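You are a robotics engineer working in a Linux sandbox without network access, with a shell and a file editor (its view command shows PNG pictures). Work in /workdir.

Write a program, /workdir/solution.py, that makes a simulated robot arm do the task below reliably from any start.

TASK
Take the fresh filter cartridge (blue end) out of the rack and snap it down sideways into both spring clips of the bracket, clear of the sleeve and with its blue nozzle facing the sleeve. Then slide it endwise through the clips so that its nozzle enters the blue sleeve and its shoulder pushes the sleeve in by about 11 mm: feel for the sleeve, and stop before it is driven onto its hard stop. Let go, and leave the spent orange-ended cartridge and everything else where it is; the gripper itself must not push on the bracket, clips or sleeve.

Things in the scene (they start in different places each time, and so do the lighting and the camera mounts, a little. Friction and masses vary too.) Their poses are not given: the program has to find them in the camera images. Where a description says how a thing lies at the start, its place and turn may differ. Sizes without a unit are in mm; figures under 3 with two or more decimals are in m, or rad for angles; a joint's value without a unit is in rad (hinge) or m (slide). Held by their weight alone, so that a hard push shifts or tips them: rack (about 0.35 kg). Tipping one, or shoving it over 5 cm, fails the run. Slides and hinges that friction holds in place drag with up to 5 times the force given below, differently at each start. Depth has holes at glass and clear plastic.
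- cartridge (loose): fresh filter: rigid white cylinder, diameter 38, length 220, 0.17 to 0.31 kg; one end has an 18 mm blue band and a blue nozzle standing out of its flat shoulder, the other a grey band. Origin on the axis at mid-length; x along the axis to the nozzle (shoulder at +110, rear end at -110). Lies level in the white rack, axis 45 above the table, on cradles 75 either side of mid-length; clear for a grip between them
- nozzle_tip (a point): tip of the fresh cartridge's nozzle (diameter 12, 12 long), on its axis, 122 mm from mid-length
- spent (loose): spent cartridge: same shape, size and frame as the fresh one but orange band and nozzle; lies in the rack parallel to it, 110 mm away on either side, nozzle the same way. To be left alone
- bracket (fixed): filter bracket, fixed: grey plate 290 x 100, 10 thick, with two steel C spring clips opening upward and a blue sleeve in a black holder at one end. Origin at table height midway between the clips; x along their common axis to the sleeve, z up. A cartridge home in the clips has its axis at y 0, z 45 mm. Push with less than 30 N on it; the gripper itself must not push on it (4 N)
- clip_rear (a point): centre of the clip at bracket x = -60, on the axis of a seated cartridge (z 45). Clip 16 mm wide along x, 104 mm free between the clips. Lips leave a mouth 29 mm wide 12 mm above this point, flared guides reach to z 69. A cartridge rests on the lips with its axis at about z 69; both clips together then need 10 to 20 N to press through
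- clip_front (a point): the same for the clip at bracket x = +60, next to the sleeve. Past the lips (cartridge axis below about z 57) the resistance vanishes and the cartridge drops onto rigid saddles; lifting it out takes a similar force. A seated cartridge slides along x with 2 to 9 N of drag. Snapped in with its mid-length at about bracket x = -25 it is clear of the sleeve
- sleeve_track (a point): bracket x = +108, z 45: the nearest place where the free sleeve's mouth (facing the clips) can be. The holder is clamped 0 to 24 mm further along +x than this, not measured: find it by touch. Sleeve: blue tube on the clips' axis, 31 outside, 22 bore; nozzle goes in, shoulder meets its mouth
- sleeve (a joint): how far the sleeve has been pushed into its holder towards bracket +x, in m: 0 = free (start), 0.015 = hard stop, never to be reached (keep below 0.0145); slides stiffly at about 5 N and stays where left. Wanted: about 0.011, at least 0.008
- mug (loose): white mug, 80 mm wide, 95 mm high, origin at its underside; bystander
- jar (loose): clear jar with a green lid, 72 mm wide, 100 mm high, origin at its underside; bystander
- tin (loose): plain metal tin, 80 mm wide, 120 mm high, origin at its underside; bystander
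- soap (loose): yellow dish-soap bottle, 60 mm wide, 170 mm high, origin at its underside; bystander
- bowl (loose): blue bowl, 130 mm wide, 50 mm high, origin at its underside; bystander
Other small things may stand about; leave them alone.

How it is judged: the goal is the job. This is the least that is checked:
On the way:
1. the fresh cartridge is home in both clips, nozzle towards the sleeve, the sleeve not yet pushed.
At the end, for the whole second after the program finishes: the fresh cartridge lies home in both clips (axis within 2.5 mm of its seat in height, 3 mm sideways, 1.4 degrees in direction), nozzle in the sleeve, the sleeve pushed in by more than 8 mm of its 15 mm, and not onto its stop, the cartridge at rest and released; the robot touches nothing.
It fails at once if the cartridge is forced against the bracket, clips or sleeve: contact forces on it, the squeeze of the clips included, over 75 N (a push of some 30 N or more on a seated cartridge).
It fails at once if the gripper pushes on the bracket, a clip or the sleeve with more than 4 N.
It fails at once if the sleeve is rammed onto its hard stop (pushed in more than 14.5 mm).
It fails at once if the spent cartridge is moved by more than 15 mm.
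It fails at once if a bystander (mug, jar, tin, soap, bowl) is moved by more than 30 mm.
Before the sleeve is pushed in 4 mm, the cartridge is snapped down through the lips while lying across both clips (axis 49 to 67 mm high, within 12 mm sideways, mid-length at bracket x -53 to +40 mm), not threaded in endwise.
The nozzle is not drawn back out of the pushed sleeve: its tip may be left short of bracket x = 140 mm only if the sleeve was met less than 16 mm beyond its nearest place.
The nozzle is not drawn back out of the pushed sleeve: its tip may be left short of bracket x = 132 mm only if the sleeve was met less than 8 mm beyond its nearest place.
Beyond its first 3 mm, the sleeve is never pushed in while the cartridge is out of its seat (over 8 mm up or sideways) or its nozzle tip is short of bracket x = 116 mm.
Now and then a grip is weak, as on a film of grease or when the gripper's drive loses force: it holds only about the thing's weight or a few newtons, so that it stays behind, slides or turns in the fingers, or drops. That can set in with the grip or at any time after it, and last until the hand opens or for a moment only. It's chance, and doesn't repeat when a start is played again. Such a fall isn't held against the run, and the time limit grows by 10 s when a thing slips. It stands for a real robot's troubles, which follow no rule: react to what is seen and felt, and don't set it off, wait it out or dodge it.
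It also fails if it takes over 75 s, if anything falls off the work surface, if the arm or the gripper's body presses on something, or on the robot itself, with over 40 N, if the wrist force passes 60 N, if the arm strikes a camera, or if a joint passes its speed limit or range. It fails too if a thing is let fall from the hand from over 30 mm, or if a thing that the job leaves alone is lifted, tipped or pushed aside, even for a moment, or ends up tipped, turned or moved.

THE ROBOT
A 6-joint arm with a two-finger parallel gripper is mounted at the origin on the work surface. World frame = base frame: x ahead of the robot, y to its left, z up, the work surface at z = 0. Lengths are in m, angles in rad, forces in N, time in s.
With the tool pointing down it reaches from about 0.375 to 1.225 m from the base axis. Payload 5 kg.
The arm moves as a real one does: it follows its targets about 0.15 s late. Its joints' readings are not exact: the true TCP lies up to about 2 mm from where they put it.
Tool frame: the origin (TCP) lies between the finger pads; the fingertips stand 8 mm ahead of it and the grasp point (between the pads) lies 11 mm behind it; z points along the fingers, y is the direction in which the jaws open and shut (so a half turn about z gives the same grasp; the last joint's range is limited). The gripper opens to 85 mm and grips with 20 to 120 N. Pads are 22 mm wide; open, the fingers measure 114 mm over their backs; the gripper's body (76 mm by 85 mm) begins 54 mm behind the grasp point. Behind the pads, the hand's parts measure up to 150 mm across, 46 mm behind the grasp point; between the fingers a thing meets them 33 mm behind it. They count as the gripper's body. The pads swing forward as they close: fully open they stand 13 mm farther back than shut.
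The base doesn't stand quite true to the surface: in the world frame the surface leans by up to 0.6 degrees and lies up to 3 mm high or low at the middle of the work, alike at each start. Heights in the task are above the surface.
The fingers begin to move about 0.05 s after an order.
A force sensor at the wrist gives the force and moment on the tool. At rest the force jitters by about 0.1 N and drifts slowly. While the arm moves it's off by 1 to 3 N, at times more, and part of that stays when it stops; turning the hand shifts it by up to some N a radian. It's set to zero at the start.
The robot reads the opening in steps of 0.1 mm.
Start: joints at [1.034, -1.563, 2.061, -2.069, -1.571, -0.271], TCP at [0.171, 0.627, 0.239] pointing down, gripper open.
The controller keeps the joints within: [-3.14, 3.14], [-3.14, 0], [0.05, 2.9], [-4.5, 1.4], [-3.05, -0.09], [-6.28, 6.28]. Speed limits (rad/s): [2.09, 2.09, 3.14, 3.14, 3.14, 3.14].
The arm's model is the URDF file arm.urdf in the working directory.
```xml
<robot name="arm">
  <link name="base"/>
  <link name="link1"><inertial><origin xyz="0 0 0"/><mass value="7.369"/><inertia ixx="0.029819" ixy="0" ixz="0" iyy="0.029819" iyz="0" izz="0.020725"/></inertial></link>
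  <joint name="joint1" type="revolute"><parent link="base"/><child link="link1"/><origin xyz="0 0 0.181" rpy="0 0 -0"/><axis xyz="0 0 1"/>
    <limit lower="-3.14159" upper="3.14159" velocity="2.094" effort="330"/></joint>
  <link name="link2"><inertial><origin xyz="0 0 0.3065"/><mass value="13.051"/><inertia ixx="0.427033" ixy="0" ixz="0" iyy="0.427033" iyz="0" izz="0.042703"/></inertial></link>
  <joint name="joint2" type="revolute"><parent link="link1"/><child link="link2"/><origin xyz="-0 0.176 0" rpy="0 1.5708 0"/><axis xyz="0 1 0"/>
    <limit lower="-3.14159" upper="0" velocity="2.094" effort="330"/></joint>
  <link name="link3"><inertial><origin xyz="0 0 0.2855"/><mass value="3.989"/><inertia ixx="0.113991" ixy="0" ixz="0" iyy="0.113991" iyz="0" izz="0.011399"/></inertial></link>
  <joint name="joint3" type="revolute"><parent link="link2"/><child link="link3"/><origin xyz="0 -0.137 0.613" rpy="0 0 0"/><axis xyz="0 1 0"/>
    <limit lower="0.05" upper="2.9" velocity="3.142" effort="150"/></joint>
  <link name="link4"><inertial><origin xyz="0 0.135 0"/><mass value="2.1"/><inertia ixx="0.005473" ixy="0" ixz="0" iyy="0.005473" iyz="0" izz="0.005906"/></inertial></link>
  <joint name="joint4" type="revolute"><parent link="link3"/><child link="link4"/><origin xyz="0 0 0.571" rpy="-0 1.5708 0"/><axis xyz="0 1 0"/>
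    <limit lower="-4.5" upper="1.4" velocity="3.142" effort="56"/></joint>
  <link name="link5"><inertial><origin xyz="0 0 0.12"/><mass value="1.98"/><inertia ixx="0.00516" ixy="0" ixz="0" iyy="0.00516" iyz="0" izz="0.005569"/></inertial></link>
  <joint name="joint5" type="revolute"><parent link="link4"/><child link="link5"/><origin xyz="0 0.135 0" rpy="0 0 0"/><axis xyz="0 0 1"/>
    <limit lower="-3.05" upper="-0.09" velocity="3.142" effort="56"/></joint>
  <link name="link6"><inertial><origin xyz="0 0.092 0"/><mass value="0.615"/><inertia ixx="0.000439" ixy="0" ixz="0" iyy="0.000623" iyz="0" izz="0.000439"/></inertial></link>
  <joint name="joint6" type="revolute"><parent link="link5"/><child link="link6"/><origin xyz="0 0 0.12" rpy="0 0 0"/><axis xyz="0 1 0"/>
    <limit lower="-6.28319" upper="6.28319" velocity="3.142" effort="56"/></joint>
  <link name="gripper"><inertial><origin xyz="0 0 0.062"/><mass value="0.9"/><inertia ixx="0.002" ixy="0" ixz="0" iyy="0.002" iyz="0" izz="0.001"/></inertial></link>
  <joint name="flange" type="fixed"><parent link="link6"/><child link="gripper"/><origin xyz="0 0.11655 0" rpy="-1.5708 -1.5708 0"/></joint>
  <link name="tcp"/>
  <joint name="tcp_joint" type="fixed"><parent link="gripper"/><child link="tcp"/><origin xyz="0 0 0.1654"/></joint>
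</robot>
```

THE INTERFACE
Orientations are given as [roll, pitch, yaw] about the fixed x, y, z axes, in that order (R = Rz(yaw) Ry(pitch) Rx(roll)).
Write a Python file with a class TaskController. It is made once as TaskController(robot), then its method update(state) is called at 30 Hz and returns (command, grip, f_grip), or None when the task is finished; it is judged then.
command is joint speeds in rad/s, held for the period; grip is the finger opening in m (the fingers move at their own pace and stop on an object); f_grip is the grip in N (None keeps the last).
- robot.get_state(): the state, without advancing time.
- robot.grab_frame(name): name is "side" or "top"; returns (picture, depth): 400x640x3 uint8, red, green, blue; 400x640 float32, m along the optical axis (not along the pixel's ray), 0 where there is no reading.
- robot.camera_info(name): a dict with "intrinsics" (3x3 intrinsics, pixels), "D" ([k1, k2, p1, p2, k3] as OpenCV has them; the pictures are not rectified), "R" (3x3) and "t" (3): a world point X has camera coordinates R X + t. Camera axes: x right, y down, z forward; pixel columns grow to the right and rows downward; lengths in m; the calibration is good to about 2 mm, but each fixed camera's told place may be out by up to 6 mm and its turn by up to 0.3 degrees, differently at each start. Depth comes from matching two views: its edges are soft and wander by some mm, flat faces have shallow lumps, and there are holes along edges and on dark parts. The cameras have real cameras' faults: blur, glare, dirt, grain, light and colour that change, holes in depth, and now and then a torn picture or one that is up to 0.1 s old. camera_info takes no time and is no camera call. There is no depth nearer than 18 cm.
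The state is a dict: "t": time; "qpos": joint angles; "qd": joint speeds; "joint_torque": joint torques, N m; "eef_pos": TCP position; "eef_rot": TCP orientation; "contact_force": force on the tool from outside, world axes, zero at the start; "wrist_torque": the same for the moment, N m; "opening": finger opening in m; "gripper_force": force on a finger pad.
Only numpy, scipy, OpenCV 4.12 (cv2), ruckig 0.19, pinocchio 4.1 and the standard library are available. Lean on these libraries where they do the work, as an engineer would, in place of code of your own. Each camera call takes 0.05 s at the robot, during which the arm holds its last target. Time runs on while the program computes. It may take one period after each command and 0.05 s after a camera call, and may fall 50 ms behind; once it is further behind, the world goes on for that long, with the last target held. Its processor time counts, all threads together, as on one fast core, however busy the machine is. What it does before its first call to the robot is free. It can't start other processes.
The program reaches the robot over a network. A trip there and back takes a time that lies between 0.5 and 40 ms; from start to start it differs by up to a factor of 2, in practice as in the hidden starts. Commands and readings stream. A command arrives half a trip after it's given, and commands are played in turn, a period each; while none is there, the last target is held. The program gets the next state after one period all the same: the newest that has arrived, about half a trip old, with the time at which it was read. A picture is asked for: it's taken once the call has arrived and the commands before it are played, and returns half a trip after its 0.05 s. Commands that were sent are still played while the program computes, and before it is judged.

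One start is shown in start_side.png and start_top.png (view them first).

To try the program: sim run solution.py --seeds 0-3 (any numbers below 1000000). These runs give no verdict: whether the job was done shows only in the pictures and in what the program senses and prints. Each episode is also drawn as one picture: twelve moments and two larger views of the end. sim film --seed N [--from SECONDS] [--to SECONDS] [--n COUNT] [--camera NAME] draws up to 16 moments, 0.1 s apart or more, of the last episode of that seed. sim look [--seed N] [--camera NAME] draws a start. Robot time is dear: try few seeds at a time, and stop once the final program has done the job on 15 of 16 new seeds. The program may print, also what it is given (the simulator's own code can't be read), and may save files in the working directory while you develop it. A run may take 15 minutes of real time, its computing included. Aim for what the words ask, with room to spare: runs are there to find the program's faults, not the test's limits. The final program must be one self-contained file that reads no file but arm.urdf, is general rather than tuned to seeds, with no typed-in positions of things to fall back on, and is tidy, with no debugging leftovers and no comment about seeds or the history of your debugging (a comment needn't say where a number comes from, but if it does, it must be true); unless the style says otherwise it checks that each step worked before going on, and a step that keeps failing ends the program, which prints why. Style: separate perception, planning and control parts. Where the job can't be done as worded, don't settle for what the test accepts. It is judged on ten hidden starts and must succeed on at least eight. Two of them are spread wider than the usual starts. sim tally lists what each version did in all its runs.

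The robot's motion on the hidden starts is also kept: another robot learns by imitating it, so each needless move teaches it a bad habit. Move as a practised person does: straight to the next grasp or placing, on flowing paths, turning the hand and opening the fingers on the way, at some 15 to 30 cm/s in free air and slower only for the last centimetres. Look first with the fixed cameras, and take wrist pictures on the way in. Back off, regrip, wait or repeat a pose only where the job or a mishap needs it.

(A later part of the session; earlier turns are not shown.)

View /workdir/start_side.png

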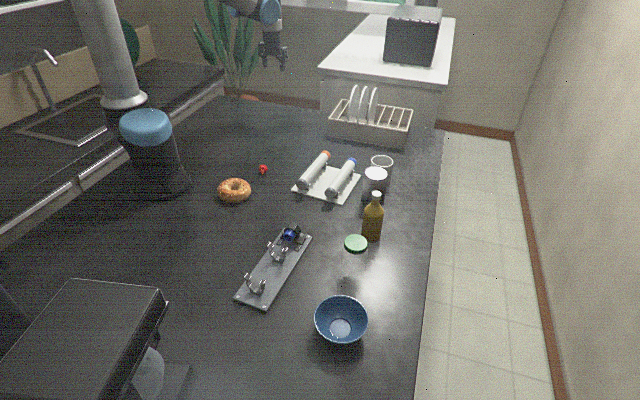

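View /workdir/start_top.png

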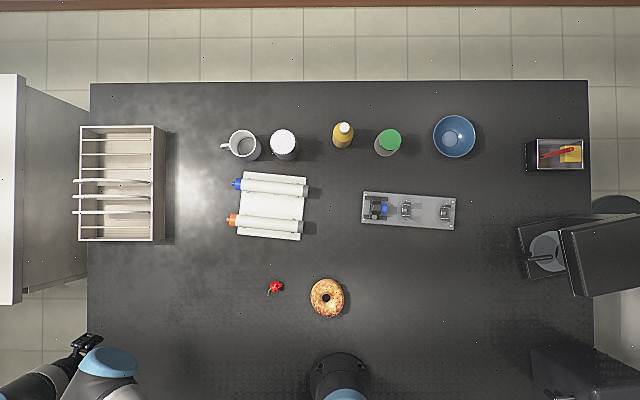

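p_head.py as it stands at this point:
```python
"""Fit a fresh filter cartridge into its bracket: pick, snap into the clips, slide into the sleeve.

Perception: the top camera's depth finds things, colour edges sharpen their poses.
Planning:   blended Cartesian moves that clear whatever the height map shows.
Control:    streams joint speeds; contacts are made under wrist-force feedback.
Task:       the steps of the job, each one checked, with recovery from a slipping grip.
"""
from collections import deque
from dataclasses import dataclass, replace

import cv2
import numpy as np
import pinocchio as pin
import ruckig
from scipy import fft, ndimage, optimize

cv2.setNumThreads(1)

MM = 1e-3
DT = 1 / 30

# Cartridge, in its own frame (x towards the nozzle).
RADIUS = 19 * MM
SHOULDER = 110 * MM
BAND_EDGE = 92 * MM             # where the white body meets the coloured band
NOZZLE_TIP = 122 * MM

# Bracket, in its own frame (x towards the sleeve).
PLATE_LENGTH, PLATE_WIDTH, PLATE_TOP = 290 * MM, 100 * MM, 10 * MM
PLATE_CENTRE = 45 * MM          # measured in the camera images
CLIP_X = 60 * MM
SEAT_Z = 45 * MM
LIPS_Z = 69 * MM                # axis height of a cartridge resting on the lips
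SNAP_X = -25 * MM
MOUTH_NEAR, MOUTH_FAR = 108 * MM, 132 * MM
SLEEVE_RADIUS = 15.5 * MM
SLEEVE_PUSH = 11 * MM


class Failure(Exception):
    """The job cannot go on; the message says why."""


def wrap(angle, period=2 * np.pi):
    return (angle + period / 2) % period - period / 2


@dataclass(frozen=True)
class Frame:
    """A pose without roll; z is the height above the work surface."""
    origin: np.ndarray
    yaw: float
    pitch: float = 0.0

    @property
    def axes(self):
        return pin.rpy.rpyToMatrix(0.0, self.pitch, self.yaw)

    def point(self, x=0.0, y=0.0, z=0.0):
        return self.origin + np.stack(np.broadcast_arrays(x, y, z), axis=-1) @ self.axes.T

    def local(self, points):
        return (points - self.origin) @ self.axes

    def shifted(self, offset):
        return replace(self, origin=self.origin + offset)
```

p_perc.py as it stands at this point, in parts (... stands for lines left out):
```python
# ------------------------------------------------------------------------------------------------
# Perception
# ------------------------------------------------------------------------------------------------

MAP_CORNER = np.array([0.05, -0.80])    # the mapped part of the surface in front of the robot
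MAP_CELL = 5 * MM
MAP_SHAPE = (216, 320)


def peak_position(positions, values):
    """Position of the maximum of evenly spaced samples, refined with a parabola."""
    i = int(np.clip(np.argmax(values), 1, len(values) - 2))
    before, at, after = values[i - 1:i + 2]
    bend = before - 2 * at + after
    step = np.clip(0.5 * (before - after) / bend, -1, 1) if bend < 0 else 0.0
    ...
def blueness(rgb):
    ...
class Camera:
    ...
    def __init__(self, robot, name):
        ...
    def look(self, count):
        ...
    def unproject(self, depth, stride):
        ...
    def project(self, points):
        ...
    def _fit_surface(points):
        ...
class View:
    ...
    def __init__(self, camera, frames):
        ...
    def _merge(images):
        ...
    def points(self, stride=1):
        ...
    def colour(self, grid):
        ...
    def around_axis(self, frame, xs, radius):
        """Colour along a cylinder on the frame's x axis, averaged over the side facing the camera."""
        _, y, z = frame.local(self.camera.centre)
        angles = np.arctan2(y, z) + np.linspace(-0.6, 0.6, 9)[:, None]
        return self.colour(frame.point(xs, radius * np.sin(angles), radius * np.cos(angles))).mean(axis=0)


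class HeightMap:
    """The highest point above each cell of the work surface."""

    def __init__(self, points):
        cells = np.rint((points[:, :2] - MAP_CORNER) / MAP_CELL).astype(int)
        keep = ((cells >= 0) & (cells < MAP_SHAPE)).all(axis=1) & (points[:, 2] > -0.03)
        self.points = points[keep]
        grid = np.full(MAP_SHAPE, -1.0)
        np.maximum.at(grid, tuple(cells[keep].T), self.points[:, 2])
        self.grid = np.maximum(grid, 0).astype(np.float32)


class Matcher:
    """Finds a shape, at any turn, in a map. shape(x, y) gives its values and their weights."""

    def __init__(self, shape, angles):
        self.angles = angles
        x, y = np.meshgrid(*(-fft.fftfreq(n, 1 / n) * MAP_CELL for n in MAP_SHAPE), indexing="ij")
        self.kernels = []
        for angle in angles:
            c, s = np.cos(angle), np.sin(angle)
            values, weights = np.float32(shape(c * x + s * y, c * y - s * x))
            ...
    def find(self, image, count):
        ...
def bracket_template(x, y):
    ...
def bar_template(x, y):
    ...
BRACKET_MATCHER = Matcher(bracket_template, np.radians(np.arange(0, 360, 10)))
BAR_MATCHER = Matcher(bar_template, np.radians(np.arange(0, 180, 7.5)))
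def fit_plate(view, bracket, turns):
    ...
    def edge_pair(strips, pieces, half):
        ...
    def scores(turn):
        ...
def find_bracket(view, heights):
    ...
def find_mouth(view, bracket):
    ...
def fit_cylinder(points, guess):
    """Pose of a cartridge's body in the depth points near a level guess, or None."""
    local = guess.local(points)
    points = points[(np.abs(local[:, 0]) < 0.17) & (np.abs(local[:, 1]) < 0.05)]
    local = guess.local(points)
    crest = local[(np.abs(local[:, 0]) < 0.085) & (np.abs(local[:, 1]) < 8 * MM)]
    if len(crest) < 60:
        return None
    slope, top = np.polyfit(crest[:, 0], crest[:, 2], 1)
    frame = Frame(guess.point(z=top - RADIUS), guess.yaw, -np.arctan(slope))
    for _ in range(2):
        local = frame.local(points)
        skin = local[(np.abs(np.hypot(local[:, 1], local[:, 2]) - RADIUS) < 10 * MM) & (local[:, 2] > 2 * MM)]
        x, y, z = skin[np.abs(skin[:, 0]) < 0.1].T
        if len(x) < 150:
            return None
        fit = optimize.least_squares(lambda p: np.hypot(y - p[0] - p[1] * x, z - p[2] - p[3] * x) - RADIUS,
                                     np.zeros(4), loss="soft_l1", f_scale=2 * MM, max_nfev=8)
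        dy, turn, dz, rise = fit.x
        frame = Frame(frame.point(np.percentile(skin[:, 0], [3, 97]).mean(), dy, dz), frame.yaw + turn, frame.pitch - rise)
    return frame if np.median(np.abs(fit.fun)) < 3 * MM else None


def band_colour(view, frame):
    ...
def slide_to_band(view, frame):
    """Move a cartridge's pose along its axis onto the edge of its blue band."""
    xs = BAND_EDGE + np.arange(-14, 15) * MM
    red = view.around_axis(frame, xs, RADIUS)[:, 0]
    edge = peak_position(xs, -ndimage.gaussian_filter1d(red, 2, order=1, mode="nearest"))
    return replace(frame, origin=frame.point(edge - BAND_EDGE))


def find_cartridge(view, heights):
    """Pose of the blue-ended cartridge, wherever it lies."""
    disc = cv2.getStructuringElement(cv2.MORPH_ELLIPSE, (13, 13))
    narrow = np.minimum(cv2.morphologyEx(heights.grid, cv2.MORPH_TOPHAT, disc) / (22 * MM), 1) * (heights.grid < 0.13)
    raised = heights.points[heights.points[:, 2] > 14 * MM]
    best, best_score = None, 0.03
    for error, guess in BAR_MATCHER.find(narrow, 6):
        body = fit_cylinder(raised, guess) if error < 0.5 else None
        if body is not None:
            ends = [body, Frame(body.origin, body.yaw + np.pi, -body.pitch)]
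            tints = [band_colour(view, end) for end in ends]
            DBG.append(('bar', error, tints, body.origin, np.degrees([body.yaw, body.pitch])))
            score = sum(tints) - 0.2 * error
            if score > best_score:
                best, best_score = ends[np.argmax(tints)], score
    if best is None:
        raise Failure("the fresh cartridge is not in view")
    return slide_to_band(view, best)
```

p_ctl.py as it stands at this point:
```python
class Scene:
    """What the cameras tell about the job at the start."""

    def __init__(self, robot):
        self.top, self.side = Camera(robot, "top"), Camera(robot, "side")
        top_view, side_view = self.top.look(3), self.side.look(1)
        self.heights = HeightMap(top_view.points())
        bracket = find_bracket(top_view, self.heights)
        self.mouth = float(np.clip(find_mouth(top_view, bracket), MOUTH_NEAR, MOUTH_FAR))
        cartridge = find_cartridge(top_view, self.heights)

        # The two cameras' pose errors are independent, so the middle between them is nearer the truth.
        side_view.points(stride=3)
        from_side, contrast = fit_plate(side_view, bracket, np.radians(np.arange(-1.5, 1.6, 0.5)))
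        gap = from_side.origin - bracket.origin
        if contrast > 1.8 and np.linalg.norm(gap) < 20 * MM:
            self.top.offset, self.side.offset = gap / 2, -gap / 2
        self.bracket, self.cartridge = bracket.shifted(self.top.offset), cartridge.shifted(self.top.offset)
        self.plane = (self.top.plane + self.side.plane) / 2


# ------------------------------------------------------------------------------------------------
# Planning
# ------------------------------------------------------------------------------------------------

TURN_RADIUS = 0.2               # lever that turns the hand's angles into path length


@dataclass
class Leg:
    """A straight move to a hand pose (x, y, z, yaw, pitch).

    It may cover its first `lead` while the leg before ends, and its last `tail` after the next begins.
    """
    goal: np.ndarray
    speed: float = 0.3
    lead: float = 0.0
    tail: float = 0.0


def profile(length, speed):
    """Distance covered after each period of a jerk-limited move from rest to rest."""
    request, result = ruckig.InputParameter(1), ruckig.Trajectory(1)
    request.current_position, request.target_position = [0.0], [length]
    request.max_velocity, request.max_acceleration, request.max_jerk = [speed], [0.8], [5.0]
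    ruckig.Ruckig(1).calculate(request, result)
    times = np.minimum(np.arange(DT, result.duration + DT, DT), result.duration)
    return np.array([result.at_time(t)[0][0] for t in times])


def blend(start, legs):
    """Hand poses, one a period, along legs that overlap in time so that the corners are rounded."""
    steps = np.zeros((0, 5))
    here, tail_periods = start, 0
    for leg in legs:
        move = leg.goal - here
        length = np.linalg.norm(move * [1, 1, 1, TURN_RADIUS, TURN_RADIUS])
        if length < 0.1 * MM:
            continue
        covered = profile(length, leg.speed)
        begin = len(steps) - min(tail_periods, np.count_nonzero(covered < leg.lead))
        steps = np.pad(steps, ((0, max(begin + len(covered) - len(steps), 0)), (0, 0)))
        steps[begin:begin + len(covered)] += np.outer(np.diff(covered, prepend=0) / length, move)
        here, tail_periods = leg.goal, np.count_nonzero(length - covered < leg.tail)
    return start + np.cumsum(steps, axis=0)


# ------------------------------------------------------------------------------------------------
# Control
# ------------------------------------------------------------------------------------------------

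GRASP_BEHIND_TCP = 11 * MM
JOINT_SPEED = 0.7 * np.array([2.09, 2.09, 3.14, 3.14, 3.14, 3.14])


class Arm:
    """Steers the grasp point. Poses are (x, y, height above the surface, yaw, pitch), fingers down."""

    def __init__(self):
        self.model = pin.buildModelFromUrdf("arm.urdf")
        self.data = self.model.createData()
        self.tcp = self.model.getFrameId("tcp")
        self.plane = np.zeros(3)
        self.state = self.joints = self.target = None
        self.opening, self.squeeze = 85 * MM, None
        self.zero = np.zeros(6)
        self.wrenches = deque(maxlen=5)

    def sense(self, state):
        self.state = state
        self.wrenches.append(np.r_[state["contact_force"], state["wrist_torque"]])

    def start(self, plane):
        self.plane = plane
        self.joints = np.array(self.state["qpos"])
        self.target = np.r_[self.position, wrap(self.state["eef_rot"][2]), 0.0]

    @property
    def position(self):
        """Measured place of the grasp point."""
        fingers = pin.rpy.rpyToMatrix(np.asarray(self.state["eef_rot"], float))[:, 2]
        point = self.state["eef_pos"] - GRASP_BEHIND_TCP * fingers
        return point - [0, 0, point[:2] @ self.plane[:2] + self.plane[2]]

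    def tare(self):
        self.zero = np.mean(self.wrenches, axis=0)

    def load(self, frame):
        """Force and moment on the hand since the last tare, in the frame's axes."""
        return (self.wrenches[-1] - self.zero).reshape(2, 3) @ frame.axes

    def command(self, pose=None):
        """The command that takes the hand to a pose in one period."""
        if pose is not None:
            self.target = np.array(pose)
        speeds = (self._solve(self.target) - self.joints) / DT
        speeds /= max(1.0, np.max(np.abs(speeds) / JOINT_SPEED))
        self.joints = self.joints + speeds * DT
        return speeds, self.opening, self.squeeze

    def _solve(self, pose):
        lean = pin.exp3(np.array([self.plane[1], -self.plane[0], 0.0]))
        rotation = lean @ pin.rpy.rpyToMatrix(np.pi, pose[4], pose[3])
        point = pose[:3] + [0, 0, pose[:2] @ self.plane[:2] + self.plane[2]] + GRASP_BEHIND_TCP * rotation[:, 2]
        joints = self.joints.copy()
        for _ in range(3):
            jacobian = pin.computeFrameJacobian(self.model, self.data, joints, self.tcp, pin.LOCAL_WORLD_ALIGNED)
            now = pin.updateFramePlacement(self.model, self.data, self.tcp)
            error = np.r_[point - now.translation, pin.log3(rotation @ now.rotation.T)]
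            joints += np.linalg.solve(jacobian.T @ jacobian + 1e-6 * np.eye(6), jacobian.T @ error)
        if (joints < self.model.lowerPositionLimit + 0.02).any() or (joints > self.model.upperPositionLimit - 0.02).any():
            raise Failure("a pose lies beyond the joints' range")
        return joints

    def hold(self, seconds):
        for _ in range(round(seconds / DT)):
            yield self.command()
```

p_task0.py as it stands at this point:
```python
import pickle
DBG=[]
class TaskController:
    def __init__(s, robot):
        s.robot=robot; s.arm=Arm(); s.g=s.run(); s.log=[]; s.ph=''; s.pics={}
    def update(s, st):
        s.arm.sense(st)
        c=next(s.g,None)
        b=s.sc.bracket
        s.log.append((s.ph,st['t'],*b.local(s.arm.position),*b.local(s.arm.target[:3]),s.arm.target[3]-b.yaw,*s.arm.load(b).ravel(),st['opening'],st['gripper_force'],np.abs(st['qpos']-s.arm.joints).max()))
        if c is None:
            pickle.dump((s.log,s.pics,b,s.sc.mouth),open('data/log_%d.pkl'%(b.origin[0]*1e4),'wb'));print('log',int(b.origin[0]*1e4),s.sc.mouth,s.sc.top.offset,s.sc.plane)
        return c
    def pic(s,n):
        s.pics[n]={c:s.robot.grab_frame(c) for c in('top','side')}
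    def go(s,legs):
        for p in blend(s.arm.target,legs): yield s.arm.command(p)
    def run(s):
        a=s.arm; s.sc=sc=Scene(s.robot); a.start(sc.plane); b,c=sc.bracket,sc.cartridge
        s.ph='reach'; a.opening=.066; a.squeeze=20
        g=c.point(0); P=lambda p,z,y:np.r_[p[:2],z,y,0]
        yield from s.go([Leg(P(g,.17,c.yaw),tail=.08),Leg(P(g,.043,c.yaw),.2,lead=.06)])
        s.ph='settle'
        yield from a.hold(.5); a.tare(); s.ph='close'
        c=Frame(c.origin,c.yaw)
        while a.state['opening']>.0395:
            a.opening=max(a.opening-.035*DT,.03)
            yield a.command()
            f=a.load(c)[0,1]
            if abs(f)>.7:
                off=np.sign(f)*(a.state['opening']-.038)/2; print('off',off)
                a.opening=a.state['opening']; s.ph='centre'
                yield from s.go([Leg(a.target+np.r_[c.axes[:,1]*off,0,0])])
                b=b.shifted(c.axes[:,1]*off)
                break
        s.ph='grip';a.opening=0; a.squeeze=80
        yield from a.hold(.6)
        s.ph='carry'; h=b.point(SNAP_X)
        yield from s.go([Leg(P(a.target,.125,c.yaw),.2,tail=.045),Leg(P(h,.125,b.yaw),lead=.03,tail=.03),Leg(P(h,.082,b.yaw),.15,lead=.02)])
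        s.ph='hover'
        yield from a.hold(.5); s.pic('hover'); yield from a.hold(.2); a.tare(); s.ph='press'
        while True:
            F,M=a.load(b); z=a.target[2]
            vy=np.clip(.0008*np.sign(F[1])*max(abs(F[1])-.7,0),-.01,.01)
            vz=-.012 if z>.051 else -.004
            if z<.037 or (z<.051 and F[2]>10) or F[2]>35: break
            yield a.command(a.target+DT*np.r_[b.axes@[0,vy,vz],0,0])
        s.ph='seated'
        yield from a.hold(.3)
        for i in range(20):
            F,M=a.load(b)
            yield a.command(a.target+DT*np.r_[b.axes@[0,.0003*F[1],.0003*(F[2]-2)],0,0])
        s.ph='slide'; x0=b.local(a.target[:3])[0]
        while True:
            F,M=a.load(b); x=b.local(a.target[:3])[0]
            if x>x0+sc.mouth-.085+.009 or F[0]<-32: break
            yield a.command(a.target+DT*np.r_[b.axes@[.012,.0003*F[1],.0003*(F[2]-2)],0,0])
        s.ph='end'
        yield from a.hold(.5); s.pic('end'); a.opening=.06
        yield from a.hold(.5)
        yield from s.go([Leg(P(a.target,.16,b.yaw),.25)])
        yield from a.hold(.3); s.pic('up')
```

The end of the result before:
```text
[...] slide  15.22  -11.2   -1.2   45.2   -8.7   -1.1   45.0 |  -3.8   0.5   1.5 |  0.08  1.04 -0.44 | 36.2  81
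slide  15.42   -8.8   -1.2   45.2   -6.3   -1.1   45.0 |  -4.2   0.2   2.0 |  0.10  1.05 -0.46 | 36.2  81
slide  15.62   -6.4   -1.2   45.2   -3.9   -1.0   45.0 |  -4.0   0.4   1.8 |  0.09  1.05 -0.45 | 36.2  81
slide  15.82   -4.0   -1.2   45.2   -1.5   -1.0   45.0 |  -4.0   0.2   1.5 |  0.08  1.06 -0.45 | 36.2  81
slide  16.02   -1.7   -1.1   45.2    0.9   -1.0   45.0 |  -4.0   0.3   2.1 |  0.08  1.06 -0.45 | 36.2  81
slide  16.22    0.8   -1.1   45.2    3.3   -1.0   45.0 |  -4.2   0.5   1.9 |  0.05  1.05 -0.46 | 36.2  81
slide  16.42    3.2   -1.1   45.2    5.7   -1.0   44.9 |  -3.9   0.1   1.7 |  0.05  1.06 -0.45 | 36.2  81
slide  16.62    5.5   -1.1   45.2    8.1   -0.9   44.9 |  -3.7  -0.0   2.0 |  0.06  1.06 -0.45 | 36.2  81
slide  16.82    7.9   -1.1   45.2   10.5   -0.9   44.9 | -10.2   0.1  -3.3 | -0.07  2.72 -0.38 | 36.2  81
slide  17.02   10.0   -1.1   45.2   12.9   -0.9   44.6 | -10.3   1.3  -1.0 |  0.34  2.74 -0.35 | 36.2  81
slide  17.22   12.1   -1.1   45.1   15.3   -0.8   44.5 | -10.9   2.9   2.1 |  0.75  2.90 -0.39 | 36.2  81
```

```bash
cd /workdir; python3 - <<'E'
h=open('p_head.py').read()
h=h.replace('''class Failure(Exception):
    """The job cannot go on; the message says why."""
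''','''class Failure(Exception):
    """The job cannot go on; the message says why."""


class Mishap(Exception):
    """A step did not work; the robot lets go, looks, and carries on from what it sees."""
''').replace("NOZZLE_TIP = 122 * MM\n","").replace("SLEEVE_RADIUS = 15.5 * MM\n","")
open('p_head.py','w').write(h)
s=open('p_perc.py').read()
s=''.join(l for l in s.splitlines(True) if 'DBG' not in l)
a=s.index("class HeightMap");b=s.index("class Matcher")
s=s[:a]+'''class HeightMap:
    """The highest point above each cell of the work surface, leaving out the robot's hand."""

    def __init__(self, points, hand):
        cells = np.rint((points[:, :2] - MAP_CORNER) / MAP_CELL).astype(int)
        keep = ((cells >= 0) & (cells < MAP_SHAPE)).all(axis=1) & (points[:, 2] > -0.03)
        keep &= (np.hypot(*(points[:, :2] - hand[:2]).T) > 0.1) | (points[:, 2] < hand[2] - 0.03)
        self.points = points[keep]
        self.grid = np.zeros(MAP_SHAPE, np.float32)
        np.maximum.at(self.grid, tuple(cells[keep].T), self.points[:, 2].astype(np.float32))
        smooth = cv2.medianBlur(self.grid, 3)
        raised = (smooth > 6 * MM) & (smooth < TALLEST_THING)
        self.obstacles = np.c_[MAP_CORNER + MAP_CELL * np.argwhere(raised), smooth[raised]]


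'''+s[b:]
s=s.replace("MAP_SHAPE = (216, 320)\n","MAP_SHAPE = (216, 320)\nTALLEST_THING = 0.2                     # anything higher over the work area is the arm itself\n")
s=s.replace('''    xs = BAND_EDGE + np.arange(-14, 15) * MM''','''    xs = BAND_EDGE + np.arange(-12, 13) * MM''')
s=s.replace('''    """Pose of the blue-ended cartridge, wherever it lies."""''','''    """Pose of the blue-ended cartridge, wherever it lies, or None."""''')
s=s.replace('''    if best is None:
        raise Failure("the fresh cartridge is not in view")
    return slide_to_band(view, best)
''','''    return None if best is None else slide_to_band(view, best)


def find_on_clips(view, heights, bracket):
    """Pose of a cartridge that lies in or on both clips, nozzle towards the sleeve, or None."""
    local = bracket.local(heights.points)
    x, _, z = local[(np.abs(local[:, 0]) < 75 * MM) & (np.abs(local[:, 1]) < 6 * MM)].T
    if len(x) < 80:
        return None
    slope, top = np.polyfit(x, z, 1)
    if not SEAT_Z - 8 * MM < top - RADIUS < LIPS_Z + 8 * MM or np.std(z - top - slope * x) > 4 * MM:
        return None
    body = Frame(bracket.point(z=top - RADIUS + CREST_LOSS), bracket.yaw, -np.arctan(slope))
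    xs = np.arange(20, 160) * MM
    colours = view.around_axis(body, xs, RADIUS)
    red, blue = (np.convolve(values, np.ones(15) / 15, "valid") for values in (colours[:, 0], blueness(colours)))
    rise = blue[15:] - blue[:-15]
    edge = np.argmax(rise * red[:-15] ** 2)
    if rise[edge] < 0.05:
        return None
    return slide_to_band(view, replace(body, origin=body.point(xs[edge + 15] - BAND_EDGE)))


class Scene:
    """Where things are, as the cameras tell it and as touch corrects it."""

    def __init__(self, robot, hand):
        self.top, side = Camera(robot, "top"), Camera(robot, "side")
        top_view, side_view = self.top.look(3), side.look(1)
        self.heights = HeightMap(top_view.points(), hand)
        self.bracket = find_bracket(top_view, self.heights)
        self.mouth = find_mouth(top_view, self.bracket)
        self.cartridge = find_cartridge(top_view, self.heights)
        if self.cartridge is None:
            raise Failure("the fresh cartridge is not in view")
        self.on_clips = False

        # The two cameras' pose errors are independent, so the middle between them is nearer the truth.
        side_view.points(stride=3)
        self.plane = (self.top.plane + side.plane) / 2
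        from_side, contrast = fit_plate(side_view, self.bracket, np.radians(np.arange(-1.5, 1.6, 0.5)))
        gap = from_side.origin - self.bracket.origin
        if contrast > 1.8 and np.linalg.norm(gap) < 20 * MM:
            self.correct(gap / 2)

    def correct(self, offset):
        """Things truly lie this far from where they were seen."""
        self.top.offset = self.top.offset + offset
        self.bracket, self.cartridge = self.bracket.shifted(offset), self.cartridge.shifted(offset)

    def look_again(self, hand):
        """Look for the fresh cartridge; tells whether it was found."""
        view = self.top.look(3)
        self.heights = HeightMap(view.points(), hand)
        cartridge = find_on_clips(view, self.heights, self.bracket)
        self.on_clips = cartridge is not None
        cartridge = cartridge or find_cartridge(view, self.heights)
        self.cartridge = cartridge or self.cartridge
        return cartridge is not None

    @property
    def seated(self):
        """Whether the cartridge was last seen down in both clips."""
        at_clips = self.cartridge.origin[2] + abs(np.sin(self.cartridge.pitch)) * CLIP_X
        return self.on_clips and at_clips < SEAT_Z + 8 * MM

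    @property
    def middle(self):
        """Bracket x at which the cartridge's mid-length was last seen."""
        return self.bracket.local(self.cartridge.origin)[0]
''')
s=s.replace("frame = Frame(frame.point(np.perc","frame = Frame(frame.point(np.perc")
s=s.replace("    return frame if np.median(np.abs(fit.fun)) < 3 * MM else None","    return frame.shifted([0, 0, CREST_LOSS]) if np.median(np.abs(fit.fun)) < 3 * MM else None")
s=s.replace("TALLEST_THING = 0.2 ","CREST_LOSS = 1 * MM                     # soft depth flattens a cartridge's crest by this much\nTALLEST_THING = 0.2 ")
open('p_perc.py','w').write(s+"\n")
E
cat > p_ctl.py <<'E'
# ------------------------------------------------------------------------------------------------
# Planning
# ------------------------------------------------------------------------------------------------
# A hand pose is (x, y, z, yaw, pitch) of the grasp point, with the fingers pointing down.

TURN_RADIUS = 0.2               # lever that turns the hand's angles into path length
TRAVEL_Z = 0.135
CLEARANCE = 25 * MM
GRASP_BELOW_AXIS = 2 * MM       # the pads stand back a little when they hold the cartridge
LOWEST_GRASP = 24 * MM          # keeps the fingertips off the surface
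HAND_RANGE = 34 * MM            # bracket x within which the fingers stay clear of both clips
NEAREST_REACH = 0.39

# Boxes about the grasp point: half length, half width, height of the underside.
HAND_BOXES = [(0.025, 0.06, -0.019), (0.05, 0.085, 0.04)]
LOAD_BOX = (0.14, 0.035, -0.019)


@dataclass
class Leg:
    """A straight move. It may cover its first `lead` before the leg ahead of it has ended,
    and its last `tail` after the next has begun."""
    goal: np.ndarray
    speed: float = 0.3
    lead: float = 0.0
    tail: float = 0.0


@dataclass
class Grasp:
    pose: np.ndarray
    along: float                # the grasp point's x on the cartridge
    above: float                # its height over the cartridge's axis
    yaw_to_nozzle: float        # from the hand's yaw to the cartridge's: a number of half turns


def profile(length, speed):
    """Distance covered after each period of a jerk-limited move from rest to rest."""
    request, result = ruckig.InputParameter(1), ruckig.Trajectory(1)
    request.current_position, request.target_position = [0.0], [length]
    request.max_velocity, request.max_acceleration, request.max_jerk = [speed], [0.8], [5.0]
    ruckig.Ruckig(1).calculate(request, result)
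    times = np.minimum(np.arange(DT, result.duration + DT, DT), result.duration)
    return np.array([result.at_time(t)[0][0] for t in times])


def blend(start, legs):
    """Hand poses, one a period, along legs that overlap in time so that the corners are rounded."""
    steps = np.zeros((0, 5))
    here, tail_periods = start, 0
    for leg in legs:
        move = leg.goal - here
        length = np.linalg.norm(move * [1, 1, 1, TURN_RADIUS, TURN_RADIUS])
        if length < 0.1 * MM:
            continue
        covered = profile(length, leg.speed)
        begin = len(steps) - min(tail_periods, np.count_nonzero(covered < leg.lead))
        steps = np.pad(steps, ((0, max(begin + len(covered) - len(steps), 0)), (0, 0)))
        steps[begin:begin + len(covered)] += np.outer(np.diff(covered, prepend=0) / length, move)
        here, tail_periods = leg.goal, np.count_nonzero(length - covered < leg.tail)
    return start + np.cumsum(steps, axis=0)


def at_height(pose, z):
    return np.r_[pose[:2], z, pose[3:]]


def lowest_clear_height(pose, boxes, obstacles):
    """The height of the grasp point at which the boxes would just touch something below them."""
    x, y, z = Frame(np.r_[pose[:2], 0], pose[3]).local(obstacles).T
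    return max(z[(np.abs(x) < length) & (np.abs(y) < width)].max(initial=0) - bottom for length, width, bottom in boxes)


def travel_height(start, goal, boxes, obstacles):
    poses = np.linspace(start, goal, 25)
    return max(TRAVEL_Z, CLEARANCE + max(lowest_clear_height(pose, boxes, obstacles) for pose in poses))


def plan_transit(start, goal, obstacles, loaded=False, extra_height=0.0):
    """Up, across and down to the goal in one sweep."""
    height = extra_height + travel_height(start, goal, HAND_BOXES + [LOAD_BOX] * loaded, obstacles)
    return blend(start, [Leg(at_height(start, max(start[2], height)), 0.22, tail=0.05),
                         Leg(at_height(goal, max(goal[2], height)), 0.3, lead=0.035, tail=0.05),
                         Leg(goal, 0.16, lead=0.035)])


def plan_detour(start, goal, obstacles):
    """Like a transit, but round the robot's base where the straight way would pass too close to it."""
    if np.linalg.norm(np.linspace(start, goal, 25)[:, :2], axis=1).min() > NEAREST_REACH - 0.05:
        return plan_transit(start, goal, obstacles)
    via = (start + goal) / 2
    via[:2] *= 1.2 * NEAREST_REACH / np.linalg.norm(via[:2])
    height = max(start[2], goal[2], *(travel_height(end, via, HAND_BOXES, obstacles) for end in (start, goal)))
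    return blend(start, [Leg(at_height(start, height), 0.22, tail=0.05),
                         Leg(at_height(via, height), lead=0.035, tail=0.07),
                         Leg(at_height(goal, height), lead=0.07, tail=0.05),
                         Leg(goal, 0.16, lead=0.035)])


def finger_intrusion(cartridge, along, z, obstacles):
    """How far neighbours rise into the open hand's way at a grasp."""
    pose = np.r_[cartridge.point(along)[:2], z, cartridge.yaw, 0]
    beside = obstacles[np.abs(cartridge.local(obstacles)[:, 1]) > RADIUS + 11 * MM]
    return lowest_clear_height(pose, [(0.016, 0.047, -0.012), (0.04, 0.075, 0.046)], beside) - z


def plan_grasp(scene, hand_yaw):
    """A grasp near mid-length that leaves the fingers equally clear of both clips during the slide."""
    cartridge = scene.cartridge
    if abs(cartridge.pitch) < np.radians(3) or scene.seated:
        cartridge = replace(cartridge, pitch=0.0)
    first = scene.middle if scene.on_clips else SNAP_X
    last = np.clip(scene.mouth, MOUTH_NEAR, MOUTH_FAR) + SLEEVE_PUSH - SHOULDER
    along = -(first + last) / 2
    if scene.on_clips:
        along = np.clip(along, -25 * MM - first, 25 * MM - first)
    else:
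        along /= 2
        z = max(cartridge.origin[2] - GRASP_BELOW_AXIS, LOWEST_GRASP)
        options = along + np.array([0, 12, 24, 36, 48]) * MM
        intrusions = [max(finger_intrusion(cartridge, x, z, scene.heights.obstacles), 0) for x in options]
        if min(intrusions) > 15 * MM:
            raise Failure("there is no room for the fingers beside the cartridge")
        along = options[np.argmin(intrusions)]
    axis = cartridge.point(along)
    z = max(axis[2] - GRASP_BELOW_AXIS, LOWEST_GRASP)
    yaw = hand_yaw + wrap(cartridge.yaw - hand_yaw, np.pi)
    yaw_to_nozzle = cartridge.yaw - yaw
    return Grasp(np.r_[axis[:2], z, yaw, cartridge.pitch * np.cos(yaw_to_nozzle)], along, z - axis[2], yaw_to_nozzle)


def plan_hover(scene, grasp, hand_yaw):
    """The hand pose that holds the cartridge just above the clips' lips, clear of the sleeve."""
    x = min(SNAP_X + grasp.along, HAND_RANGE)
    yaw = hand_yaw + wrap(scene.bracket.yaw - grasp.yaw_to_nozzle - hand_yaw)
    return np.r_[scene.bracket.point(x, 0, LIPS_Z + 13 * MM + grasp.above), yaw, 0]


def plan_lookout(arm, scene, sights):
    """The nearest pose from which the arm hides none of the sights from the top camera, or None."""
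    eye = scene.top.centre
    lines = (sights - eye) / np.linalg.norm(sights - eye, axis=1, keepdims=True)
    here = arm.target
    inwards = np.arctan2(-here[1], -here[0])
    for distance in np.arange(0.08, 0.5, 0.04):
        for angle in inwards + np.radians([0, 25, -25, 50, -50, 75, -75, 100, -100, 125, -125]):
            pose = np.r_[here[:2] + distance * np.array([np.cos(angle), np.sin(angle)]), TRAVEL_Z + 0.02, here[3], 0]
            if not NEAREST_REACH < np.hypot(*pose[:2]) < 0.9 or pose[0] < 0.25 or abs(pose[1]) > 0.45:
                continue
            gaps = np.linalg.norm(np.cross(arm.skeleton(pose)[:, None] - eye, lines), axis=2)
            if gaps.min() > 0.085:
                return pose
    return None


# ------------------------------------------------------------------------------------------------
# Control
# ------------------------------------------------------------------------------------------------

GRASP_BEHIND_TCP = 11 * MM
JOINT_SPEED = 0.7 * np.array([2.09, 2.09, 3.14, 3.14, 3.14, 3.14])


class Arm:
    """Steers the hand and reads the wrist. The motions are generators of commands, one a period."""

    def __init__(self):
        self.model = pin.buildModelFromUrdf("arm.urdf")
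        self.data = self.model.createData()
        self.tcp = self.model.getFrameId("tcp")
        self.plane = np.zeros(3)
        self.state = self.joints = self.target = None
        self.step = np.zeros(5)
        self.opening, self.squeeze = 85 * MM, None
        self.zero = np.zeros(6)
        self.wrenches = deque(maxlen=5)

    def sense(self, state):
        self.state = state
        self.wrenches.append(np.r_[state["contact_force"], state["wrist_torque"]])

    def start(self, plane):
        self.plane = plane
        self.joints = np.array(self.state["qpos"])
        self.target = np.r_[self.position, self.state["eef_rot"][2], 0.0]

    @property
    def position(self):
        """Measured place of the grasp point."""
        fingers = pin.rpy.rpyToMatrix(np.asarray(self.state["eef_rot"], float))[:, 2]
        point = self.state["eef_pos"] - GRASP_BEHIND_TCP * fingers
        return point - [0, 0, point[:2] @ self.plane[:2] + self.plane[2]]

    @property
    def force(self):
        """Size of the force on the hand since the last tare."""
        return np.linalg.norm((self.wrenches[-1] - self.zero)[:3])

    def load(self, frame):
        """Force and moment on the hand since the last tare, in the frame's axes."""
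        return (self.wrenches[-1] - self.zero).reshape(2, 3) @ frame.axes

    def tare(self):
        self.zero = np.mean(self.wrenches, axis=0)

    def command(self, pose):
        """The command that takes the hand's target to a pose in one period."""
        joints = self._solve(pose, 3)
        if (np.clip(joints, self.model.lowerPositionLimit + 0.02, self.model.upperPositionLimit - 0.02) != joints).any():
            raise Failure("the way leads beyond the joints' range")
        speeds = (joints - self.joints) / DT
        speeds /= max(1.0, np.max(np.abs(speeds) / JOINT_SPEED))
        self.step, self.target = pose - self.target, pose
        self.joints = self.joints + speeds * DT
        return speeds, self.opening, self.squeeze

    def drift(self, frame, velocity, yaw_rate=0.0, pitch_rate=0.0):
        """The command for a velocity given in a frame's axes."""
        return self.command(self.target + DT * np.r_[frame.axes @ velocity, yaw_rate, pitch_rate])

    def hold(self, seconds):
        for _ in range(round(seconds / DT)):
            yield self.command(self.target)

    def follow(self, poses, interrupt=lambda: False):
        """Runs through the poses; brakes and returns False if interrupted."""
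        for pose in poses:
            if interrupt():
                yield from self.brake()
                return False
            yield self.command(pose)
        return True

    def brake(self):
        step = self.step
        periods = int(np.linalg.norm(step[:3]) / (2.0 * DT * DT)) + 1
        for share in np.linspace(1, 0, periods + 1)[1:]:
            yield self.command(self.target + share * step)

    def skeleton(self, pose):
        """Points along the arm's links when the hand is at a pose."""
        pin.framesForwardKinematics(self.model, self.data, self._solve(pose, 5))
        knots = np.array([placement.translation for placement in (*list(self.data.oMi)[2:], self.data.oMf[self.tcp])])
        return np.linspace(knots[:-1], knots[1:], 10).reshape(-1, 3)

    def _solve(self, pose, iterations):
        lean = pin.exp3(np.array([self.plane[1], -self.plane[0], 0.0]))
        rotation = lean @ pin.rpy.rpyToMatrix(np.pi, pose[4], pose[3])
        point = pose[:3] + [0, 0, pose[:2] @ self.plane[:2] + self.plane[2]] + GRASP_BEHIND_TCP * rotation[:, 2]
        joints = self.joints.copy()
        for _ in range(iterations):
            jacobian = pin.computeFrameJacobian(self.model, self.data, joints, self.tcp, pin.LOCAL_WORLD_ALIGNED)
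            now = pin.updateFramePlacement(self.model, self.data, self.tcp)
            error = np.r_[point - now.translation, pin.log3(rotation @ now.rotation.T)]
            joints += np.linalg.solve(jacobian.T @ jacobian + 1e-6 * np.eye(6), jacobian.T @ error)
        return joints


E
cat > p_task.py <<'E'
# ------------------------------------------------------------------------------------------------
# Task
# ------------------------------------------------------------------------------------------------

ATTEMPTS = 5
OPEN = 60 * MM
LIGHT_GRIP, FIRM_GRIP = 20.0, 80.0
CARTRIDGE_WEIGHT = 2.4          # N, the middle of its range
BUMP_FORCE = 14.0
PRESS_LIMIT, SLIDE_LIMIT = 30.0, 35.0
SNAP_TO_SEAT = 10.5 * MM        # the clips' resistance has halved this far above the saddles
SLEEVE_STEP = 2.5               # N over the clips' drag that tells of the sleeve
ARM_GIVE = 0.06 * MM            # per newton along the bracket
SIGHT_ERROR = 3.5 * MM          # the most by which the seen push is expected to be out


def deadband(value, width):
    return np.sign(value) * max(abs(value) - width, 0.0)


class TaskController:
    def __init__(self, robot):
        self.robot = robot
        self.arm = Arm()
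        self.scene = self.grasp = self.home = None
        self.pushed = 0.0       # how far the sleeve has been pushed in
        self.commands = self._run()

    def update(self, state):
        self.arm.sense(state)
        try:
            return next(self.commands, None)
        except Failure as reason:
            print(f"Stopped: {reason}.")
            return None

    def _run(self):
        arm = self.arm
        scene = self.scene = Scene(self.robot, arm.position)
        arm.start(scene.plane)
        self.home = arm.target
        for _ in range(ATTEMPTS):
            try:
                yield from self._reach()
                yield from self._grip()
                if not scene.on_clips:
                    yield from self._carry()
                if not scene.seated:
                    yield from self._press()
                yield from self._slide()
            except Mishap as reason:
                print(f"Mishap: {reason}.")
            yield from self._let_go_and_look()
            if self._is_home():
                print(f"Done: the sleeve is pushed in by {self.pushed / MM:.1f} mm.")
                return
        raise Failure(f"the cartridge is not home after {ATTEMPTS} attempts")

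    def _holding(self):
        return abs(self.arm.state["opening"] - 2 * RADIUS) < 6 * MM

    def _check_grip(self, step):
        if not self._holding() or self.arm.state["gripper_force"] < FIRM_GRIP / 4:
            raise Mishap(f"the grip gave way while {step}")

    def _reach(self):
        arm = self.arm
        self.grasp = plan_grasp(self.scene, arm.target[3])
        arm.opening, arm.squeeze = OPEN, LIGHT_GRIP
        path = plan_detour(arm.target, self.grasp.pose, self.scene.heights.obstacles)
        if not (yield from arm.follow(path, lambda: arm.force > BUMP_FORCE)):
            raise Mishap("the hand met something on its way to the cartridge")

    def _grip(self):
        """Close gently; if one pad touches first, centre the hand so that nothing is dragged along."""
        arm = self.arm
        jaws = Frame(arm.target[:3], arm.target[3])
        for period in range(40):
            arm.opening = max(arm.opening - 35 * MM * DT, 2 * RADIUS - 4 * MM) if period >= 4 else OPEN
            yield arm.command(arm.target)
            slack, sideways = arm.state["opening"] - 2 * RADIUS, arm.load(jaws)[0, 1]
            if slack < 3 * MM:
                break
            if period <= 9:
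                arm.tare()
            elif abs(sideways) > 0.9:
                offset = jaws.axes[:, 1] * np.sign(sideways) * slack / 2
                self.scene.correct(offset)
                arm.opening = arm.state["opening"]
                yield from arm.follow(blend(arm.target, [Leg(arm.target + np.r_[offset, 0, 0])]))
                arm.opening = 2 * RADIUS
                yield from arm.hold(0.1)
                break
        arm.opening, arm.squeeze = 0.0, FIRM_GRIP
        for _ in range(20):
            yield arm.command(arm.target)
            if arm.state["gripper_force"] > 0.7 * FIRM_GRIP:
                break
        self._check_grip("closing")
        arm.zero[2] -= CARTRIDGE_WEIGHT

    def _carry(self):
        arm = self.arm
        hover = plan_hover(self.scene, self.grasp, arm.target[3])
        lifted_at = arm.target[2] + 15 * MM

        def trouble():
            return not self._holding() or (arm.force > BUMP_FORCE and arm.position[2] > lifted_at)

        for extra_height in (0.0, 0.07):
            path = plan_transit(arm.target, hover, self.scene.heights.obstacles, True, extra_height)
            yield from arm.follow(path, trouble)
            if not self._holding():
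                raise Mishap("the cartridge slipped out of the hand")
            if np.linalg.norm((arm.target - hover)[:2]) < 3 * MM:
                return
            lifted_at = arm.target[2] + 40 * MM
        raise Failure("the cartridge keeps meeting something on its way to the bracket")

    def _press(self):
        """Press down through the lips, giving way sideways, and land softly on the saddles."""
        arm, bracket = self.arm, self.scene.bracket
        seat = SEAT_Z + self.grasp.above
        floor = max(seat - 8 * MM, SEAT_Z - 10 * MM)
        lips_ahead = arm.target[2] > seat + 19 * MM
        pitch_per_height = arm.target[4] / max(arm.target[2] - seat, 5 * MM)
        if not self.scene.on_clips and arm.force < 5:
            for _ in range(9):
                yield arm.drift(bracket, [0, 0, -15 * MM])
            if arm.force < 3:
                arm.tare()

        peak, least, snapped = 0.0, np.inf, False
        while True:
            self._check_grip("pressing")
            (_, sideways, resistance), (_, _, twist) = arm.load(bracket)
            z = arm.position[2]
            peak = max(peak, resistance)
            if not snapped and peak > 7 and resistance < peak / 2 and z < seat + 30 * MM:
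                snapped, seat = True, z - SNAP_TO_SEAT
                floor = max(seat - 5 * MM, SEAT_Z - 10 * MM)
            if snapped or z < seat + 5 * MM:
                least = min(least, resistance)
            if resistance > least + 3:
                break
            if resistance > PRESS_LIMIT:
                yield arm.command(at_height(arm.target, z + 0.5 * MM))
                raise Mishap("the cartridge does not go into the clips")
            if z < floor or (lips_ahead and peak < 7 and z < seat + 14 * MM):
                raise Mishap("the cartridge slid in the fingers instead of entering the clips")

            speed = np.clip(3.0 * (arm.target[2] - seat - 1.2 * MM), 2.2 * MM, 16 * MM)
            speed *= np.clip(1.3 - abs(sideways) / 6, 0.2, 1) * np.clip((PRESS_LIMIT + 1 - resistance) / 9, 0.2, 1)
            gain = 0.3 if snapped else 1.0
            velocity = [0, gain * np.clip(deadband(sideways, 0.5), -10, 10) * MM, -speed]
            levelling = -pitch_per_height * speed if arm.target[4] * pitch_per_height > 0 else 0.0
            yield arm.drift(bracket, velocity, 0.03 * deadband(twist, 0.04), levelling)

        yield arm.command(at_height(arm.target, z))
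        if not snapped or least > 1.0 or z > seat + 4.5 * MM:
            raise Mishap("the cartridge was not felt to snap in")
        self.scene.correct(bracket.axes[:, 1] * bracket.local(arm.position)[1])

    def _slide(self):
        """Slide towards the sleeve, feel it as a step in the drag, and push it in by the wanted amount."""
        arm, scene = self.arm, self.scene
        bracket = scene.bracket
        start = x = bracket.local(arm.position)[0]
        middle = scene.middle if scene.seated else start - self.grasp.along
        gap = scene.mouth - middle - SHOULDER
        threshold = None        # the push above which the sleeve is known to be moving
        if self.pushed > 0 or gap < 4 * MM:
            # Already at the sleeve after a regrip: there is no free run in which to feel the step.
            self.pushed, threshold = self.pushed or -gap, -np.inf
        places, pushes, slipped, speed = [], [], 0.0, 0.0
        while True:
            self._check_grip("sliding")
            (along, sideways, up), (_, _, twist) = arm.load(bracket)
            push, before, x = -along, x, bracket.local(arm.position)[0]
            lead = bracket.local(arm.target[:3])[0] - x
            if push > SLIDE_LIMIT:
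                yield arm.drift(bracket, [-lead / DT, 0, 0])
                raise Mishap("the cartridge is jammed")
            if x + lead > HAND_RANGE + 2 * MM:
                raise Mishap("the fingers came near the front clip")

            if threshold is None:
                if x > start + 1 * MM:
                    places.append(x)
                    pushes.append(push)
                if len(pushes) > 6:
                    drag = np.percentile(pushes[:-3], 70)
                    if min(pushes[-3:]) > drag + SLEEVE_STEP:
                        threshold = drag + max(0.4 * (np.median(pushes[-3:]) - drag), 1.5)
                        self.pushed = x - places[-3]
                if threshold is None and x > start + gap + 8 * MM:
                    raise Mishap("the sleeve was not felt where it should be")
                wanted = 24 * MM if x + lead < start + gap - 5 * MM else 12 * MM
                speed += np.clip(wanted - speed, -2 * MM, 3 * MM)
            else:
                if push > threshold:
                    self.pushed += x - before
                else:
                    slipped += x - before
                if slipped > 2.5 * MM:
                    raise Mishap("the fingers slid along the cartridge")
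                if self.pushed > SLEEVE_PUSH - 0.3 * MM:
                    return
                remaining = SLEEVE_PUSH - self.pushed - lead + ARM_GIVE * push
                speed = np.clip(8.0 * remaining, 1 * MM, 12 * MM)
            yield arm.drift(bracket, [speed, 0.15 * MM * sideways, 0.12 * MM * up], 0.01 * deadband(twist, 0.04))

    def _let_go_and_look(self):
        """Open, withdraw out of the top camera's way, and see where the cartridge has come to rest."""
        arm, scene = self.arm, self.scene
        arm.opening, arm.squeeze = OPEN, LIGHT_GRIP
        for _ in range(20):
            yield arm.command(arm.target)
            if arm.state["opening"] > 2 * RADIUS + 6 * MM:
                break
        if np.linalg.norm(scene.bracket.local(arm.target[:3])[:2]) < 50 * MM:
            sights = scene.bracket.point(np.linspace(-0.075, 0.14, 4), 0, SEAT_Z)
        else:
            sights = at_height(arm.target[:3], RADIUS) + 0.13 * np.array([[0, 0, 0], [1, 0, 0], [0, 1, 0], [0, -1, 0]])
        for pose in (plan_lookout(arm, scene, sights), self.home):
            if pose is None:
                continue
            pose = np.r_[pose[:3], arm.target[3], 0]
            if not (yield from arm.follow(plan_detour(arm.target, pose, scene.heights.obstacles),
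                                          lambda: arm.force > 2 * BUMP_FORCE)):
                raise Failure("the hand met something as it withdrew")
            yield from arm.hold(0.1)
            if (yield from self._see_at_rest()):
                arm.tare()
                return
        raise Failure("the fresh cartridge is nowhere to be seen at rest")

    def _see_at_rest(self):
        scene, last, misses = self.scene, None, 0
        for _ in range(20):
            if scene.look_again(self.arm.position):
                ends = scene.cartridge.point(np.array([-SHOULDER, SHOULDER]))
                if scene.on_clips or (last is not None and np.abs(ends - last).max() < 2.5 * MM):
                    return True
                last = ends
            else:
                misses += 1
                if misses == 3:
                    break
            yield from self.arm.hold(0.3)
        return False

    def _is_home(self):
        """Check the felt push against the picture; where they disagree, the grip has slipped unnoticed."""
        scene = self.scene
        if not scene.seated:
            return False
        seen = scene.middle + SHOULDER - scene.mouth
        if abs(seen - self.pushed) > SIGHT_ERROR:
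            self.pushed = max(seen, 0.0)
        return self.pushed > SLEEVE_PUSH - 1.5 * MM
E
cat > p_dev.py <<'E'


import pickle
_T = TaskController
class TaskController(_T):
    def __init__(s, robot):
        super().__init__(robot); s.log=[]; s.frames=[]
        class R:
            def camera_info(_, n): return robot.camera_info(n)
            def grab_frame(_, n):
                f=robot.grab_frame(n); s.frames.append((n,f)); return f
        s.robot=R()
    def phase(s):
        g=s.commands.gi_yieldfrom
        return g.__name__[1:7] if g else 'end'
    def _is_home(s):
        sc=s.scene; c=sc.cartridge
        print('  look t=%.1f on_clips %s z %.1f pitch %.1f felt %.1f seen %.1f mouth %.1f'%(s.arm.state['t'],sc.on_clips,c.origin[2]*1e3,np.degrees(c.pitch),s.pushed*1e3,(sc.middle+SHOULDER-sc.mouth)*1e3,sc.mouth*1e3))
        return super()._is_home()
    def fault(s,c,st): return c
    def update(s, st):
        c=super().update(st); a=s.arm
        if s.scene:
            if not s.log: s.b=s.scene.bracket
            b=s.b
            s.log.append((s.phase(),st['t'],*b.local(a.position),*b.local(a.target[:3]),a.target[3]-b.yaw,*a.load(b).ravel(),st['opening'],st['gripper_force'],s.pushed))
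        if c is None:
            n=int(s.b.origin[0]*1e4) if s.scene else 0
            pickle.dump((s.log,dict(fr=s.frames[:10]+s.frames[10:][-6:],info={k:s.robot.camera_info(k) for k in('top','side')}),None,None),open('data/log_%d.pkl'%n,'wb'))
            L=lambda p:np.array([r[1:] for r in s.log if r[0]==p]).reshape(-1,17)
            P,S,G=L('press'),L('slide'),L('grip')
            if len(S) and len(P): print('  log',n,'gripshift %.1f'%(np.linalg.norm(G[-1,4:6]-G[0,4:6])*1e3),'press Fz %.1f/%.1f Fy %.1f dy %.1f dyaw %.2f seat %.1f | land %.1f push %.1f Fy %.1f x %.1f..%.1f'%(P[:,10].max(),P[:,10].min(),abs(P[:,9]).max(),(P[-1,2]-P[0,5])*1e3,np.degrees(P[-1,7]-P[0,7]),P[-1,3]*1e3,S[:,10].max(),-S[:,8].min(),abs(S[:,9]).max(),S[0,1]*1e3,S[-1,1]*1e3))
            else: print('  log',n)
            return None
        return s.fault(c,st)
E
cat > mk.sh <<'E'
cat p_head.py p_perc.py p_ctl.py p_task.py > solution.py; cat solution.py p_dev.py > dev.py
E
sh mk.sh; sim run dev.py --seeds 2-5
```

```text
seed 2: ran (19.14 s, 0.1 s of it while the program computed)
  peaks (forces smoothed over 0.04 s; joint_speed as a share of its limit): {'wrist_N': 17.0, 'joint_speed': 0.38}
  printed:
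      look t=17.7 on_clips True z 43.8 pitch 0.9 felt 10.7 seen 16.6 mouth 119.4
    Done: the sleeve is pushed in by 16.6 mm.
      log 5357 gripshift 4.2 press Fz 16.2/-4.1 Fy 8.9 dy 3.3 dyaw -0.63 seat 42.5 | land 8.4 push 16.9 Fy 2.9 x -23.5..27.3
seed 3: ran (17.75 s, 0.11 s of it while the program computed)
  peaks (forces smoothed over 0.04 s; joint_speed as a share of its limit): {'wrist_N': 13.29, 'joint_speed': 0.26}
  printed:
      look t=16.3 on_clips True z 45.5 pitch 0.0 felt 10.7 seen 10.4 mouth 123.4
    Done: the sleeve is pushed in by 10.7 mm.
      log 5611 gripshift 3.6 press Fz 15.6/-4.4 Fy 5.6 dy -1.9 dyaw 0.45 seat 41.9 | land 1.7 push 12.1 Fy 2.2 x -23.9..24.7
seed 4: ran (19.48 s, 0.11 s of it while the program computed)
  peaks (forces smoothed over 0.04 s; joint_speed as a share of its limit): {'wrist_N': 14.73, 'joint_speed': 0.36}
  printed:
      look t=18.0 on_clips True z 44.3 pitch -1.0 felt 10.7 seen 16.8 mouth 124.7
    Done: the sleeve is pushed in by 16.8 mm.
      log 5892 gripshift 0.0 press Fz 16.3/-3.8 Fy 4.2 dy -1.8 dyaw 0.42 seat 43.3 | land 4.4 push 14.1 Fy 2.3 x -25.2..31.3
seed 5: ran (23.72 s, 0.1 s of it while the program computed)
  peaks (forces smoothed over 0.04 s; joint_speed as a share of its limit): {'wrist_N': 15.61, 'joint_speed': 0.3}
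  printed:
    Mishap: the cartridge slipped out of the hand.
      look t=7.1 on_clips False z 45.1 pitch -0.4 felt 0.0 seen 599.2 mouth 118.8
      look t=22.3 on_clips True z 44.5 pitch 0.3 felt 10.7 seen 10.3 mouth 118.8
    Done: the sleeve is pushed in by 10.7 mm.
      log 4638 gripshift 1.7 press Fz 15.7/-4.1 Fy 6.8 dy -2.8 dyaw 0.02 seat 44.4 | land 10.6 push 14.7 Fy 6.5 x -23.5..27.7
seed 2 drawn, picture: /workdir/pics/film_14_2.png
seed 3 drawn, picture: /workdir/pics/film_14_3.png
seed 4 drawn, picture: /workdir/pics/film_14_4.png
seed 5 drawn, picture: /workdir/pics/film_14_5.png
4 run
```

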